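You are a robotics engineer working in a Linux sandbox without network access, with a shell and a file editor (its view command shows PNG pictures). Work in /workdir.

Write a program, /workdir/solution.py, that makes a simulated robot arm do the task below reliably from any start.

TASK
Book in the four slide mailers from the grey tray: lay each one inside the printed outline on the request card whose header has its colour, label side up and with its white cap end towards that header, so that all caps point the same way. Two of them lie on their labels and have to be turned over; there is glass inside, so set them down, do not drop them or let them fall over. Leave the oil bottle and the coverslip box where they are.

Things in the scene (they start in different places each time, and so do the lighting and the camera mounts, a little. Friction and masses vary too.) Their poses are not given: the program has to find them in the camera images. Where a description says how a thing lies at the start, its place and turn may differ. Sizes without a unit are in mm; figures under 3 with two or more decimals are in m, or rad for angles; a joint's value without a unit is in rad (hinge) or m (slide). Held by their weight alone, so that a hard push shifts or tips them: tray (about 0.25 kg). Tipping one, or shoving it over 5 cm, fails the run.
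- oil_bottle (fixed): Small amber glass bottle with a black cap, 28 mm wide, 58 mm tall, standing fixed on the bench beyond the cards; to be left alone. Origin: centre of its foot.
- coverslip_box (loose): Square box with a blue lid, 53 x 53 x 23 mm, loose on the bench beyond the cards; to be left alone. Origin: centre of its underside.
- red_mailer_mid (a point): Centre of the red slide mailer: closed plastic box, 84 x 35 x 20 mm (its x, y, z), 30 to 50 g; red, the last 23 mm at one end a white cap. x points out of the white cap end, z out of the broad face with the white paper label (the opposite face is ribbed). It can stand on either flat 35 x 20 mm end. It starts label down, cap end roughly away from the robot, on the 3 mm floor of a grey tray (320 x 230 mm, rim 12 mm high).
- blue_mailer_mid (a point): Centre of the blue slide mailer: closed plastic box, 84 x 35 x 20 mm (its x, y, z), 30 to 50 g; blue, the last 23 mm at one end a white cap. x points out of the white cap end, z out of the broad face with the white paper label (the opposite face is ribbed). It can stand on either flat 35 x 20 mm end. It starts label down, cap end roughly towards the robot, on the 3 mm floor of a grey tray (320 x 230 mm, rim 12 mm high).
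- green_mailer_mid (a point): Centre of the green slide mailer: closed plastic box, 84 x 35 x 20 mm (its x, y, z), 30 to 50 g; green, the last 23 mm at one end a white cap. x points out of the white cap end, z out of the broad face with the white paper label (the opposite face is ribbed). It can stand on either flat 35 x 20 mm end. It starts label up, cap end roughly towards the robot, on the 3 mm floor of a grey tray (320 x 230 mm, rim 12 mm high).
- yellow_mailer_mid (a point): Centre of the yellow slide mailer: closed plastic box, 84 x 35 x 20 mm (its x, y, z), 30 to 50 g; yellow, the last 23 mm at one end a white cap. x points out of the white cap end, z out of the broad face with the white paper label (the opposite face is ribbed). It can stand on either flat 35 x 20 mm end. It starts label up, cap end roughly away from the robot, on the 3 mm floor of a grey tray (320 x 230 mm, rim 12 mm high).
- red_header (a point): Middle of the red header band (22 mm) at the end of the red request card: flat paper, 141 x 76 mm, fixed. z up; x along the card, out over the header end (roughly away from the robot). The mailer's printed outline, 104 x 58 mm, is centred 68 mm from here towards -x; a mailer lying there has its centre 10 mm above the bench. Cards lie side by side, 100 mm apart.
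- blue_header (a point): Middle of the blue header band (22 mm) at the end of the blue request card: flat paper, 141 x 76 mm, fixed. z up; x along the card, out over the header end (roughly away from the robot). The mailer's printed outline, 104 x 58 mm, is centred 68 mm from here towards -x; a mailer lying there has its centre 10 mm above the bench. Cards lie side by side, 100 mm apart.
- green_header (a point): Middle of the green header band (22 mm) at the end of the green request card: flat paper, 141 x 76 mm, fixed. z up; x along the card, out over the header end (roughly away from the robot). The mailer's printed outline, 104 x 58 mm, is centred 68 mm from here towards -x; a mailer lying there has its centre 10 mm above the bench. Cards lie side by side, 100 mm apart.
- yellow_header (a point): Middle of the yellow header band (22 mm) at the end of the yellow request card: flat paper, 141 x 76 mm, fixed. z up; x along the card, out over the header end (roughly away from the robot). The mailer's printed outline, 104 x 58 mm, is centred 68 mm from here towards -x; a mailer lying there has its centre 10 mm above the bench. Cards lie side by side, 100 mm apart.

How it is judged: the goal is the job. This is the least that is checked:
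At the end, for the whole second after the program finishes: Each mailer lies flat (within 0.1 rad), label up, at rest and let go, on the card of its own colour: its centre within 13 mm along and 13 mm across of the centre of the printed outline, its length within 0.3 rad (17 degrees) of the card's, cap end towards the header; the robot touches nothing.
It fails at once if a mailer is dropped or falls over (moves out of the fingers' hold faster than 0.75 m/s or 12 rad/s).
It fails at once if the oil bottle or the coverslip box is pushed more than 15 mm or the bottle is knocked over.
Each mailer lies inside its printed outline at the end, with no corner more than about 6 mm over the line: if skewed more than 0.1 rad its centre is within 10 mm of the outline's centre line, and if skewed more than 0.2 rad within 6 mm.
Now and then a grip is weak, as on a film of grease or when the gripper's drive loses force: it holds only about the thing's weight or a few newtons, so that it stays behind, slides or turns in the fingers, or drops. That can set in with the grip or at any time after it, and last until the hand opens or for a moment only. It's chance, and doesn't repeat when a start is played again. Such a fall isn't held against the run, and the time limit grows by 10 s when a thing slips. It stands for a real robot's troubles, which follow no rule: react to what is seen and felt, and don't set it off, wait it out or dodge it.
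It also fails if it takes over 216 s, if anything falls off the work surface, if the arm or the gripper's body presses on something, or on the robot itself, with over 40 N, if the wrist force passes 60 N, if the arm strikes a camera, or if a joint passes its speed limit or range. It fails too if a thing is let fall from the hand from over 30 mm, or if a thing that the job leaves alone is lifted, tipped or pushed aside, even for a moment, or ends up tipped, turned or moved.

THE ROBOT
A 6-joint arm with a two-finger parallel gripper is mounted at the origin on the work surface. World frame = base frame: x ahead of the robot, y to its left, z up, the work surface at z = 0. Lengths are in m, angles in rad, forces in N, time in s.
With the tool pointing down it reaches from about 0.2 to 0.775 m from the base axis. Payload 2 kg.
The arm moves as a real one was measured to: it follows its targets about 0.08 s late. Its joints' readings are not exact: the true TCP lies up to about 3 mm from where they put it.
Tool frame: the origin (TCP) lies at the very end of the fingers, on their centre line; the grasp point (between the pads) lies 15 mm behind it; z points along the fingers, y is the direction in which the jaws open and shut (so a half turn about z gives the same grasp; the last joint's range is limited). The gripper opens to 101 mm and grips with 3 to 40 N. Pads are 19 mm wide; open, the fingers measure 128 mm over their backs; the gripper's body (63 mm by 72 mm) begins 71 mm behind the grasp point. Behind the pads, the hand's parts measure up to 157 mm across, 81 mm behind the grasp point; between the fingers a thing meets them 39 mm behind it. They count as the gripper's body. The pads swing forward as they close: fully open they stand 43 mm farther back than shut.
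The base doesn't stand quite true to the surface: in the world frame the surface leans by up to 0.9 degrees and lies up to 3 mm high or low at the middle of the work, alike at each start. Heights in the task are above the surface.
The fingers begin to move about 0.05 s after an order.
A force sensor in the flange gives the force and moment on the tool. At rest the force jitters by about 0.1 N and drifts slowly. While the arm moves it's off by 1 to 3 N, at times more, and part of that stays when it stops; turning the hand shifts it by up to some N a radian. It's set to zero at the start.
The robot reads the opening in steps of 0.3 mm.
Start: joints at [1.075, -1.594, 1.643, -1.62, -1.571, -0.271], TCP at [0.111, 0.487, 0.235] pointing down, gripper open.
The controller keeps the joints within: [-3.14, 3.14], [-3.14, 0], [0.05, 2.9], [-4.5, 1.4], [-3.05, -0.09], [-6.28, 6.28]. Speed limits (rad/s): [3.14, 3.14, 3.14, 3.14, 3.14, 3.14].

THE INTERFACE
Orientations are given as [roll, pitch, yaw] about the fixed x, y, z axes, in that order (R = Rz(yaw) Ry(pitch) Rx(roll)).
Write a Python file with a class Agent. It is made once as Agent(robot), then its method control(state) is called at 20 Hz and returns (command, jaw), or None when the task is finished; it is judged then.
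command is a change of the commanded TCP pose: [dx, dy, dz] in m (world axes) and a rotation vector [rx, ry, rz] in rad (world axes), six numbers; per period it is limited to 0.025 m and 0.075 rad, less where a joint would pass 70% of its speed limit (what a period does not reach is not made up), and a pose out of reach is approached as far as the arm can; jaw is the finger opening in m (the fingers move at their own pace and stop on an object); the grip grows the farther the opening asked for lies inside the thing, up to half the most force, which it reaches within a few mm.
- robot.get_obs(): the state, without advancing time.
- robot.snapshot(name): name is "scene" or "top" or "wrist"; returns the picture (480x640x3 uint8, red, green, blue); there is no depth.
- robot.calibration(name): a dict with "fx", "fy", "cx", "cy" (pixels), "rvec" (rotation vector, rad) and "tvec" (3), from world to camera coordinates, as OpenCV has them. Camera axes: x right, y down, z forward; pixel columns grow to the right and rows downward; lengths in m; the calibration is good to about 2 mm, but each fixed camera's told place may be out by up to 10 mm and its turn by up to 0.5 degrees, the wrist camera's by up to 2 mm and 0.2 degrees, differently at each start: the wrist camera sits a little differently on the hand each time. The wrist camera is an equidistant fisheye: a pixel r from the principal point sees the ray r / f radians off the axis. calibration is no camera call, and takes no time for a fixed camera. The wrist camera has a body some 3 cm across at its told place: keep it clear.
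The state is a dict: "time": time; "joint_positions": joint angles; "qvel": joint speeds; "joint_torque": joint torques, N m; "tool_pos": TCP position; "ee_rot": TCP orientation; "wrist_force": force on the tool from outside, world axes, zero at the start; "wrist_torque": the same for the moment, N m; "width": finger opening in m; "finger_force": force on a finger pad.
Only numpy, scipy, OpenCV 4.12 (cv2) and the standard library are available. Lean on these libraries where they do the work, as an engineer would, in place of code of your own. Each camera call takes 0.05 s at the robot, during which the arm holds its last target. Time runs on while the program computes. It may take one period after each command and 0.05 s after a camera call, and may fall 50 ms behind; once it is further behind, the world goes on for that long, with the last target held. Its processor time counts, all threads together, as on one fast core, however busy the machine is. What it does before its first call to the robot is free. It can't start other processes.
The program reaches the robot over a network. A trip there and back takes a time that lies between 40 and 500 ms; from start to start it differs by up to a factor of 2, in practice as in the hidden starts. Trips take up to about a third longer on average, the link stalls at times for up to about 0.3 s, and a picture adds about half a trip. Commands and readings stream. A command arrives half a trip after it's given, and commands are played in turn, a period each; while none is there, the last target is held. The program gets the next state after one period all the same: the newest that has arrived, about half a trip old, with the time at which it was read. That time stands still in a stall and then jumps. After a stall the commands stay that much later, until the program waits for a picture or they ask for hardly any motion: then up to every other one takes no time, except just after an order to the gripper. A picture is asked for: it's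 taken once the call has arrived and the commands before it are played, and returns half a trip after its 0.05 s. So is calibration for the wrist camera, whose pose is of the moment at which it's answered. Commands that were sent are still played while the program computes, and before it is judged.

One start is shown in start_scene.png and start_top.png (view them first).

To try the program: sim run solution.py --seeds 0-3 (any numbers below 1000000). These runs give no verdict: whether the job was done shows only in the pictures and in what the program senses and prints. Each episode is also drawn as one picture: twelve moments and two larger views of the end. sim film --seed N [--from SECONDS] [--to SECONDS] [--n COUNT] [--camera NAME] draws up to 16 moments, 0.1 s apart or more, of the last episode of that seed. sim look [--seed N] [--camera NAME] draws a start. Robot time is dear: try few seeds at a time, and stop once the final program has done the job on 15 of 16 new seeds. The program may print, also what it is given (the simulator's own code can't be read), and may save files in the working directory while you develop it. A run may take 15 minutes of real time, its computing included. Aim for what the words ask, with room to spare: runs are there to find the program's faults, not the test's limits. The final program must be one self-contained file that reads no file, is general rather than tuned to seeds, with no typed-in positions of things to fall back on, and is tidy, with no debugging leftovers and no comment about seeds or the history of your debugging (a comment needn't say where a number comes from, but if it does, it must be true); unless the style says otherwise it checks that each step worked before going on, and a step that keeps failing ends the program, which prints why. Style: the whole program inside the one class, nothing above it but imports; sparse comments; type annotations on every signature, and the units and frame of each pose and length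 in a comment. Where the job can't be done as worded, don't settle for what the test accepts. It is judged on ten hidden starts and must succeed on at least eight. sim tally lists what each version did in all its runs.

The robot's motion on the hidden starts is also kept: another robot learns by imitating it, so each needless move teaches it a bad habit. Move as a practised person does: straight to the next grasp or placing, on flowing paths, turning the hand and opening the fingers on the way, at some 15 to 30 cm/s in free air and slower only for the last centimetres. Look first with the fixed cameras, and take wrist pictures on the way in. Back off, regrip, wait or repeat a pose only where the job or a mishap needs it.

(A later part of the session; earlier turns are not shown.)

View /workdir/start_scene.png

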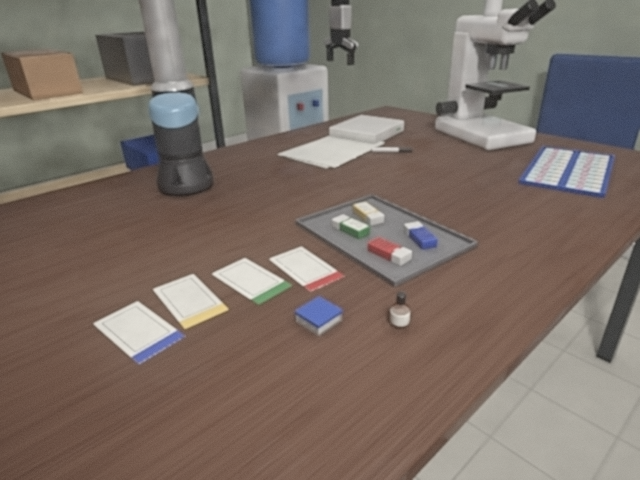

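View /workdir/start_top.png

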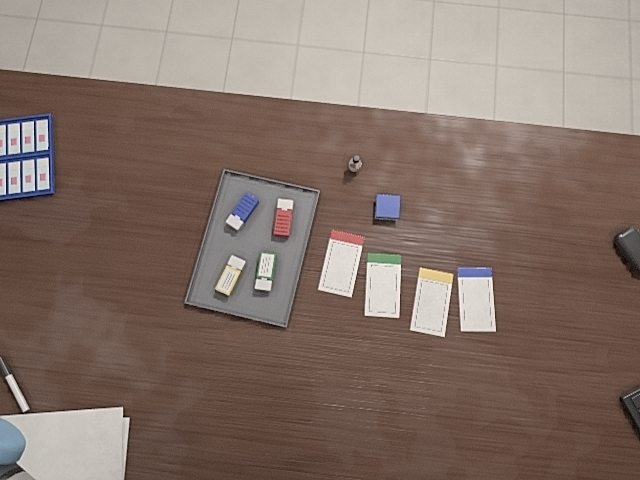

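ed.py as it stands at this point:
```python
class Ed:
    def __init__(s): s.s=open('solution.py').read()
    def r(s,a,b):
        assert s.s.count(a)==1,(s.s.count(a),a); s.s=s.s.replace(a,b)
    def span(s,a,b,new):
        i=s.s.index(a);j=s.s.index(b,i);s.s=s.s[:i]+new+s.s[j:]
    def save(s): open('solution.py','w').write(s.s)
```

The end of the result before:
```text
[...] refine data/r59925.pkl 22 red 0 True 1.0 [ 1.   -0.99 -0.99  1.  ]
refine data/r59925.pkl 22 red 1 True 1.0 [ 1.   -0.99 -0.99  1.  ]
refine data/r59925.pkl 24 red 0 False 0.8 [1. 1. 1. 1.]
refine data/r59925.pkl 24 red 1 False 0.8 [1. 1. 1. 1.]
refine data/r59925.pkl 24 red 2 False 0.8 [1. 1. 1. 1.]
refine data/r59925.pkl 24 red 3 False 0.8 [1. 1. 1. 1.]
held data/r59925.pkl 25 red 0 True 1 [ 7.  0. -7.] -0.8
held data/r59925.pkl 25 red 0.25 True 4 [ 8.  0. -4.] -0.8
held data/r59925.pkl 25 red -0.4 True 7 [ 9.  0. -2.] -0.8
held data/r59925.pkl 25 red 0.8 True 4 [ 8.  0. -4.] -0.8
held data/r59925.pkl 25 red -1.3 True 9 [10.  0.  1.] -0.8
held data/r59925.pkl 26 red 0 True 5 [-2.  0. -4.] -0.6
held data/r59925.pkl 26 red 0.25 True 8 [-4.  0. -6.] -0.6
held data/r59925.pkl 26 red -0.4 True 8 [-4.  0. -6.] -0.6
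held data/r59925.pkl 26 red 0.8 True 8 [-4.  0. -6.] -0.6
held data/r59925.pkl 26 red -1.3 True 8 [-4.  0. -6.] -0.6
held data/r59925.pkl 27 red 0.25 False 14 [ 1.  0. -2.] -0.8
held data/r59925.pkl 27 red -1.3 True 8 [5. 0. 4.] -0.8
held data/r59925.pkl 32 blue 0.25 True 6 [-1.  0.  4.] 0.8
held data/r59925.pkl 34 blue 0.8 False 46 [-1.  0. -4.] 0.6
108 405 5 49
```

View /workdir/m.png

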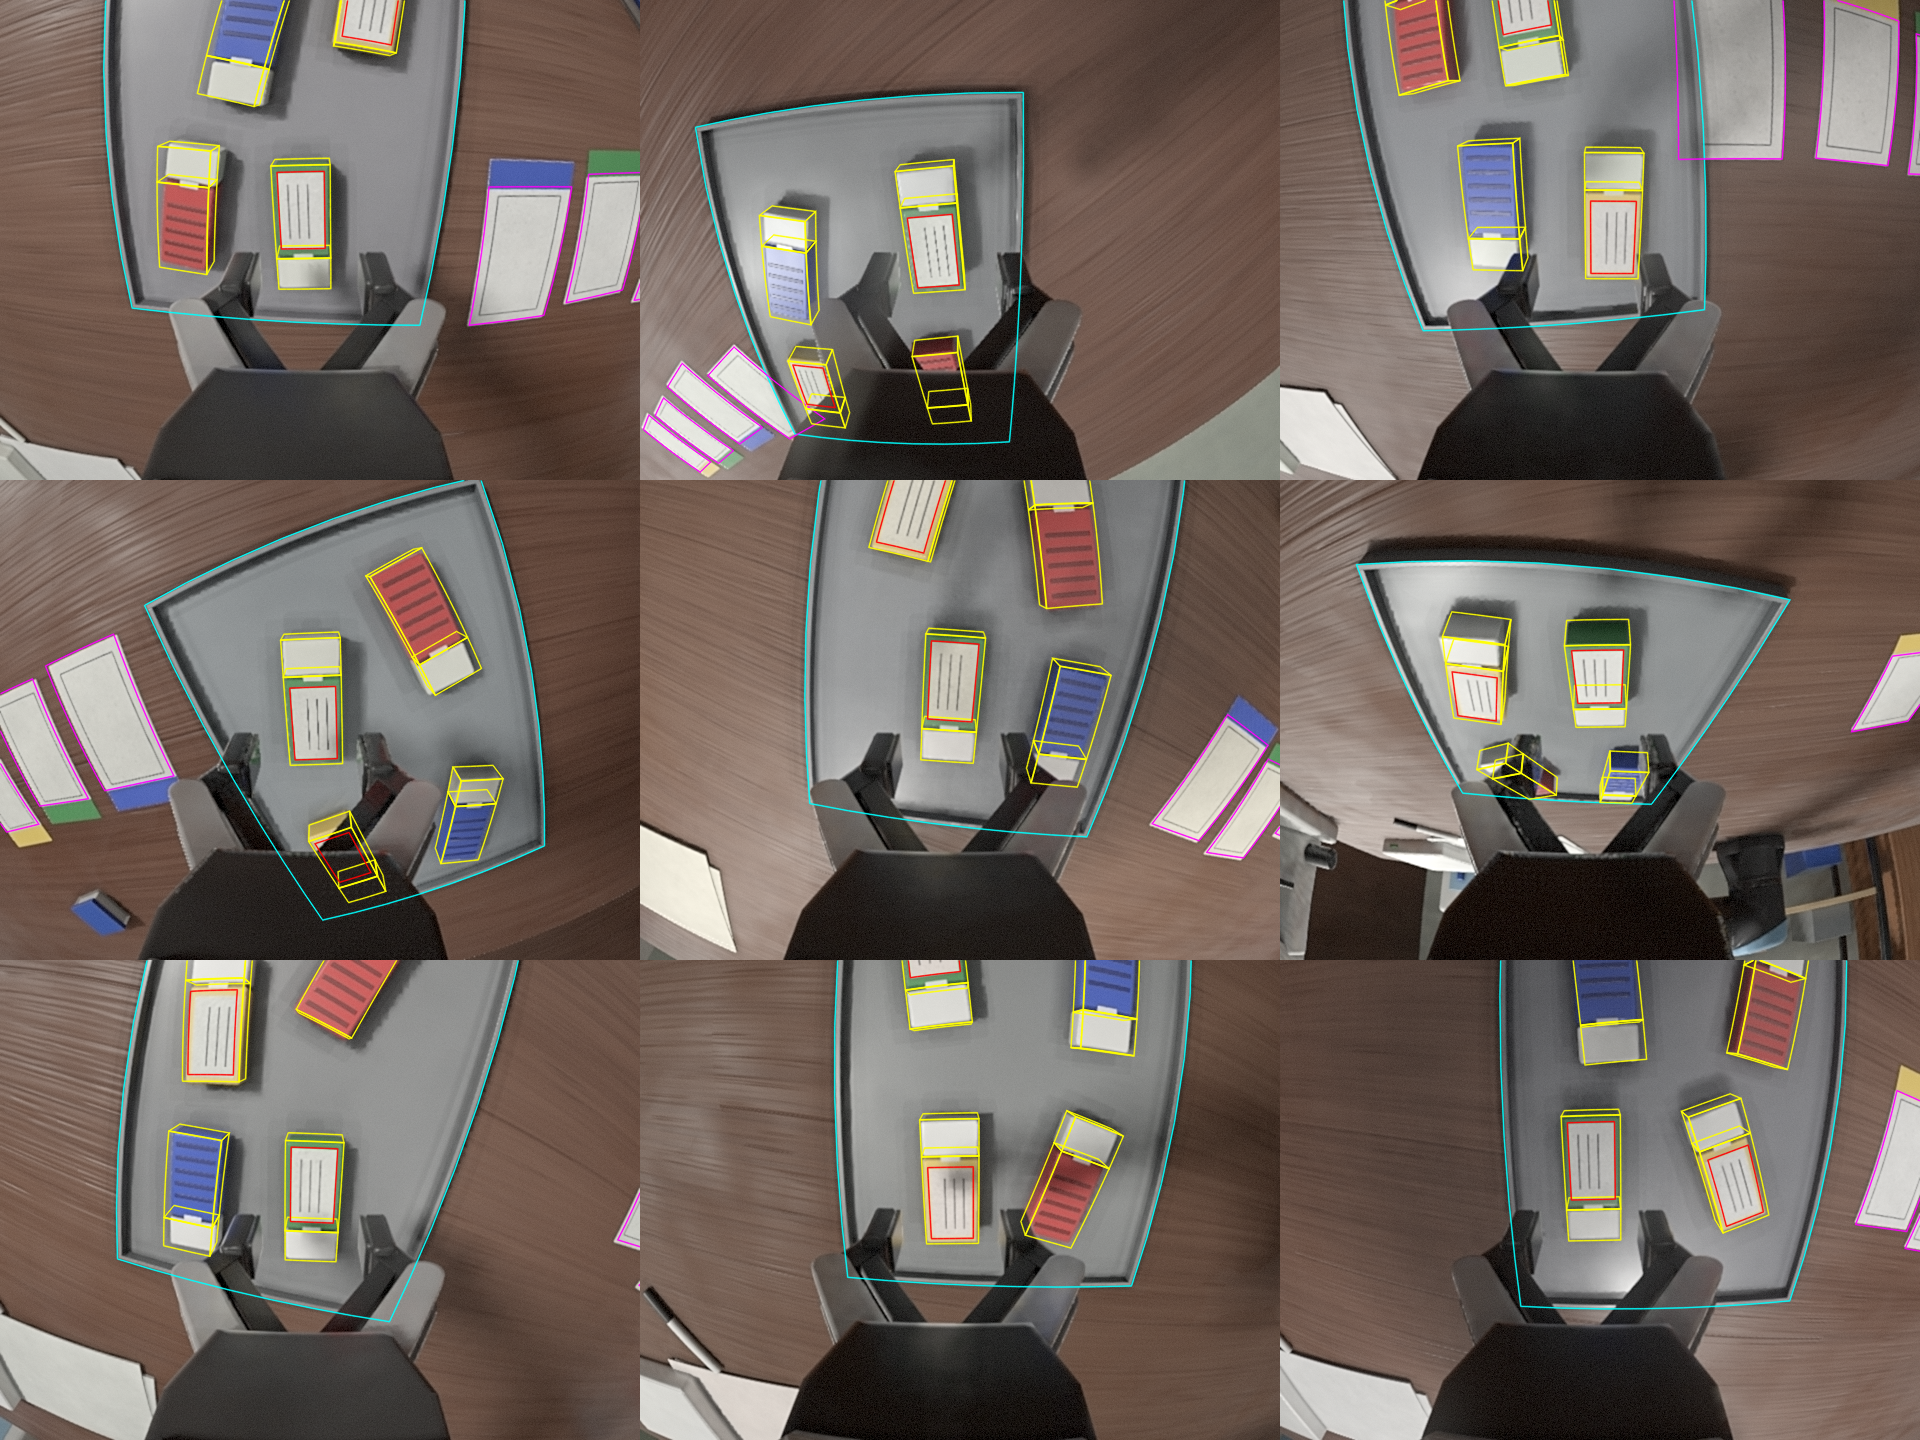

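```bash
cd /workdir; python3 - <<'E'
from ed import Ed
e=Ed()
e.r("if support < 0.45 or differs(pose):","if support < 0.72 or differs(pose):")
e.save()
E
python3 ev2.py | grep -E "^held|^[0-9]" | grep -E " (red|blue|green|yellow) 0 |^[0-9]"; sh dev.sh 7 | cut -c1-190; sh dev.sh 19 | cut -c1-190
```

```text
held data/r124.pkl 19 red 0 True 16 [4. 0. 5.] -0.3
held data/r124.pkl 26 red 0 True 8 [ 2.  0. -0.] 0.0
held data/r4254.pkl 12 yellow 0 True 13 [-1.  0. -1.] 0.0
held data/r59925.pkl 8 red 0 True 9 [4. 0. 6.] -0.8
held data/r59925.pkl 9 red 0 True 8 [-4.  0. -5.] -0.6
held data/r59925.pkl 10 red 0 True 17 [10.  0.  2.] -0.8
held data/r59925.pkl 14 red 0 True 17 [10.  0. -3.] -1.1
held data/r59925.pkl 20 red 0 True 26 [15.  0.  7.] -0.8
held data/r59925.pkl 25 red 0 True 1 [ 7.  0. -7.] -0.8
held data/r59925.pkl 26 red 0 True 5 [-2.  0. -4.] -0.6
held data/r59925.pkl 27 red 0 True 8 [4. 0. 5.] -0.8
91 405 5 49
seed 7: stopped at 44.44 s: the force at the wrist passed 60 N (44.44 s, 3.12 s of it while the program computed)
  peaks (forces smoothed over 0.04 s; joint_speed as a share of its limit): {'wrist_N': 60.36, 'joint_speed': 0.47}
  printed:
    /workdir/data/r59925.pkl
    3.4   sight green True [ 3.8  0.2 -1.3] [-0.1 -0.1  2.5] [0.99] oncard 
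    3.4   tray [ 1.9 -0.9 -2.8] 0.94
    3.4     cards ('r', [-3.6, 1.2, -0.6]) [0.96]
    3.4 grasp green [461. 155.   4.  -6.  -0.] -> [ 552. -354.   10.] [-184.    0.] 0.00s
    8.1   held False [-1.2  0.7  2. ] pitch -0.2 [0.98] w 34.4 F 18.8
    8.1     cards ('b', [1.1, -0.3, -0.1]) ('g', [-5.6, 0.1, -0.3]) ('y', [1.9, 0.1, -1.3]) [0.93, 0.97, 0.97]
    9.4   sight green True [ 1.1 -0.3 -0.1] [-0.  -0.2  0.5] [0.96] oncard [ 1.1 -0.2 10.3]
    9.4   down dz 1.8 peak 14.0 t 1.1 ff 7.3 bench [-0.7  0.3 -2.6]
    12.2   sight yellow True [ 1.3  0.4 -0.9] [-0.   0.  -4.4] [0.99] oncard 
    12.2 grasp yellow [ 570.  103.    4. -208.   -0.] -> [ 525. -146.   10.] [-187.    0.] 0.00s
    15.5   held False [-0.1  0.   0.9] pitch -0.5 [0.94] w 34.4 F 19.6
    15.5     cards ('y', [-1.5, 0.1, 0.1]) [0.93]
    17.0   sight yellow True [ 0.2 -0.1 -0.7] [-0.  -0.   0.1] [0.89] oncard [ 0.2 -0.  10. ]
    17.0   down dz -0.1 peak 10.0 t 1.3 ff 7.5 bench [-0.8  0.4 -2.4]
    19.2   sight red True [ 1.1  0.3 -3.6] [-0.2 -0.5  0.2] [0.97] oncard 
    19.2 grasp red [ 604.  165.   10. -212.   47.] -> [542. -57.  41.] [-90. -44.] 0.02s
    23.6   held True [ 1.9 -0.3  1.3] pitch 3.4 [0.5, 0.5, 0.5, 0.0, 0.89, 0.5, 0.5, 0.5, 0.5, 0.5, 0.45, 0.83] w 34.4 F 21.2
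    23.6     cards ('r', [-1.3, -2.7, 1.4]) [0.91]
    The red mailer has shifted in the fingers
    24.9   held True [ 0.2  0.1 -4. ] pitch -0.0 [0.56, 0.56, 0.93, 0.5, 0.56, 0.5, 0.5, 0.87, 0.96, 0.61, 0.5, 0.44] w 34.4 F 21.3
    24.9     cards ('r', [-0.5, 1.2, -0.6]) [0.95]
    The red mailer has shifted in the fingers
    25.9   held True [ 1.8 -0.4  0.9] pitch 2.8 [0.5, 0.5, 0.81, 0.5, 0.93, 0.0, 0.5, 0.8, 0.5, 0.5, 0.51, 0.5] w 34.4 F 21.2
    25.9     cards ('r', [0.4, -1.0, 0.6]) [0.91]
    The red mailer has shifted in the fingers
    28.2   down dz -3.4 peak 13.9 t 2.0 ff 7.5 bench [-1.  -1.5 -4. ]
    29.9   search red False True [542.4 -56.6  41.1] up [-1.0, -0.0, 0.0]
    29.9   sight red False [0. 0. 0.] [0. 0. 0.] [0.0, 0.0, 0.0, 0.28, 0.14, 0.11, 0.26, 0.07, 0.53, 0.23, 0.26, 0.24, 0.12, 0.25, 0.19] oncard 
    The red mailer is not where it was expected; looking for it
    32.2   search red True True [542.8 -72.2   7.6] up [-0.0, -0.0, -1.0]
    32.2   sight yellow True [ 2.7 -2.8  1. ] [-0.2  0.1  0.7] [0.95, 0.86] oncard [ 3.2 -2.5 11. ]
    34.0   sight red True [ 0.1  3.3 -1.8] [ 0.4  0.  -0. ] [0.96] oncard 
    34.0     cards ('r', [-0.2, 1.5, -3.0]) [0.97]
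    34.0 grasp red [543. -60.   7. -90.  46.] -> [541. -58.  41.] [-90. -44.] 0.03s
    37.5   held True [ 1.7 -0.4  1. ] pitch 3.7 [0.67, 0.67, 0.83, 0.47, 0.71, 0.5, 0.72, 0.67, 0.5, 0.52, 0.5, 0.5] w 34.4 F 19.1
    37.5     cards ('r', [0.1, -1.8, 3.0]) [0.91]
    The red mailer has shifted in the fingers
    38.7   held False [ 0.2 -0.1 -0.6] pitch 0.0 [0.91] w 34.4 F 19.1
    38.7     cards ('r', [-0.4, 1.6, -1.5]) [0.94]
    40.6   down dz -3.5 peak 13.8 t 1.8 ff 7.6 bench [-1.4 -2.1 -4.4]
    42.5   search red True True [551.8 -77.7   4. ] up [0.0, 0.0, -1.0]
    42.5   sight red True [ 11.1 -20.1 -36.8] [  19.9 -117.2 -116.7] [0.04, 0.0, 0.0, 0.44, 0.43, 0.67, 0.51, 0.2, 0.12, 0.25, 0.11, 0.32, 0.17, 0.06, 0.32] oncard 
    42.5 grasp red [550. -71.   6. -71.  32.] -> [540. -58.  41.] [-90. -58.] 0.01s
seed 7 drawn, picture: /workdir/pics/film_25_7.png
1 run
seed 19: ran (66.64 s, 2.69 s of it while the program computed)
  peaks (forces smoothed over 0.04 s; joint_speed as a share of its limit): {'wrist_N': 22.93, 'joint_speed': 0.57}
  printed:
    /workdir/data/r124.pkl
    3.7   sight green True [-7.3 -8.5 -0.9] [-0.4 -0.   4.9] [0.91] oncard 
    3.7   tray [ 0.6 -0.3 -2.5] 0.9
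    3.7 grasp green [525. 224.   4. 145.   0.] -> [ 536. -252.   10.] [ 5. -0.] 0.00s
    8.2   held False [-0.6  0.3  2.8] pitch -1.9 [0.92] w 34.4 F 19.5
    8.2     cards ('r', [1.9, -0.4, -1.8]) ('b', [3.6, 0.6, -1.4]) ('g', [-0.5, -4.7, -0.9]) ('y', [-1.5, -0.2, -1.0]) [0.93, 0.75, 0.96, 0.95]
    9.8   sight green True [ 0.5 -0.3 -0.8] [ 0.   0.1 -0.1] [0.85] oncard [ 0.5 -0.3  9.3]
    9.8   down dz 1.4 peak 14.0 t 1.2 ff 7.1 bench [-0.9 -0.5 -0.5]
    11.9   sight yellow True [-1.6  0.5 -1.7] [0.1 0.1 1.3] [0.99] oncard 
    11.9 grasp yellow [577.  35.   3. -39.   0.] -> [ 532. -349.    9.] [ 4. -0.] 0.00s
    16.1   held False [-0.7 -0.   2.1] pitch -1.4 [0.94] w 34.6 F 7.6
    16.1     cards ('y', [0.7, -0.5, 0.2]) [0.93]
    17.8   sight yellow True [ 0.7 -0.4 -0.5] [-0.   0.2 -0.1] [0.8] oncard [ 0.7 -0.5  9.6]
    17.8   down dz 0.2 peak 4.3 t 1.3 ff 7.4 bench [-1.  -0.9 -0.9]
    20.6   sight blue True [-2.1  2.9 -4.7] [ 0.2  0.1 -2.6] [0.96, 0.66, 0.85, 0.49] oncard 
    20.6 grasp blue [473. 129.   9. -51.  46.] -> [479. 121.  43.] [-58. -44.] 0.02s
    24.4   held False [-1.3  0.1  3.2] pitch -0.1 [0.9] w 34.4 F 18.6
    26.0   down dz -0.0 peak 14.4 t 1.6 ff 7.5 bench [-1.7  1.6 -2.8]
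    28.2   sight blue True [-0.   1.2 -2. ] [0.1 0.1 0.1] [0.95] oncard 
    28.2 grasp blue [479. 123.  33. -58.  51.] -> [ 529. -147.    9.] [  2. -39.] 0.00s
    31.0   held False [ 1.   0.2 -1.1] pitch -1.9 [0.95] w 34.1 F 19.4
    32.7   sight blue True [ 1.1 -0.   0.5] [-0. -0.  0.] [0.94] oncard [ 1.1 -0.  10.7]
    32.7   down dz 0.6 peak 7.0 t 1.2 ff 6.4 bench [-1.7  1.6 -2.9]
    34.9   sight red True [ 4.5 -2.6 -1.1] [-0.  -0.1  2.9] [0.96] oncard 
    34.9 grasp red [647. 129.  13. -29. -46.] -> [639. 133.  43.] [-90.  44.] 0.02s
    38.8   held False [-0.  -0.4  0.7] pitch 1.8 [0.94] w 34.1 F 21.1
    40.8   down dz -2.5 peak 14.5 t 1.9 ff 6.9 bench [-1.7  0.1 -3.3]
    42.9   sight red True [ 1.  -2.9  2. ] [-0.5 -0.5 -0.3] [0.99] oncard 
    42.9 grasp red [640. 130.  37. -90. -52.] -> [552. -62.   8.] [-180.   39.] 0.00s
    46.5   held False [-0.6  0.2  0. ] pitch -0.6 [0.85] w 34.4 F 20.6
    46.5     cards ('r', [-5.0, 2.3, -1.2]) [0.93]
    48.1   sight red True [ 0.6 -1.  -1.2] [-179.8   -1.2    0.9] [0.39, 0.38, 0.66, 0.64, 0.75, 0.6] oncard 
    48.1   down dz 1.7 peak 13.9 t 1.1 ff 7.2 bench [-1.7  0.  -3.3]
    49.2   search red True True [549.5 -63.8  10.2] up [0.01, 0.33, 0.94]
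    49.2   sight red True [ 1.5 -3.3  3. ] [-161.    -4.1    0.2] [0.4, 0.36, 0.43, 0.37, 0.52, 0.37, 0.37, 0.34, 0.34, 0.35, 0.31, 0.42, 0.62, 0.3, 0.3, 0.61, 0.52, 0.97] oncard 
    49.2     cards ('r', [-1.2, 0.1, 0.0]) [0.93]
    51.1 grasp red [ 538.  -62.    3. -178.    1.] -> [546. -59.   8.] [-180.    0.] 0.00s
    The red mailer was not gripped; looking for it
    55.6   search red True True [548.3 -64.6  10.7] up [0.0, 0.0, 1.0]
    55.6   sight blue True [-3.7 -0.1  1.1] [-0.2 -0.  -0.3] [0.87, 0.72, 0.45, 0.55, 0.45, 0.5, 0.87, 0.71, 0.78, 0.65, 0.74, 0.74, 0.78, 0.7, 0.46, 0.78] oncard [-2.6 -0.  11.8]
    57.5   sight red True [ 5.9 -0.2 -6.7] [  5.3 -18.9   1.7] [0.63, 0.55, 0.38, 0.3, 0.81] oncard 
    57.5     cards ('r', [-0.5, -0.5, 1.3]) [0.93]
    57.5 grasp red [ 566.  -65.    8. -179.   19.] -> [546. -60.   9.] [-180.    0.] 0.00s
    60.4   held True [ 4.9  2.3 -4.1] pitch 18.2 [0.73, 0.73, 0.7, 0.7, 0.72, 0.7, 0.54, 0.72, 0.72, 0.55, 0.32, 0.36] w 34.6 F 17.8
    60.4     cards ('r', [-0.6, 0.4, 0.2]) [0.93]
    The red mailer has shifted in the fingers
    62.0   held False [ 0.   2.3 -0.1] pitch 0.1 [0.75] w 34.6 F 17.8
    62.0     cards ('r', [1.6, -0.1, -0.5]) [0.93]
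    64.1   sight red True [ 0.8  0.3 -1.7] [-0.  -0.3 -4. ] [0.96] oncard [-6.2 -7.7  8.7]
    64.1   down dz -1.8 peak 11.4 t 1.7 ff 14.3 bench [-1.8 -0.  -3.4]
    All four mailers are booked in
seed 19 drawn, picture: /workdir/pics/film_26_19.png
1 run
```

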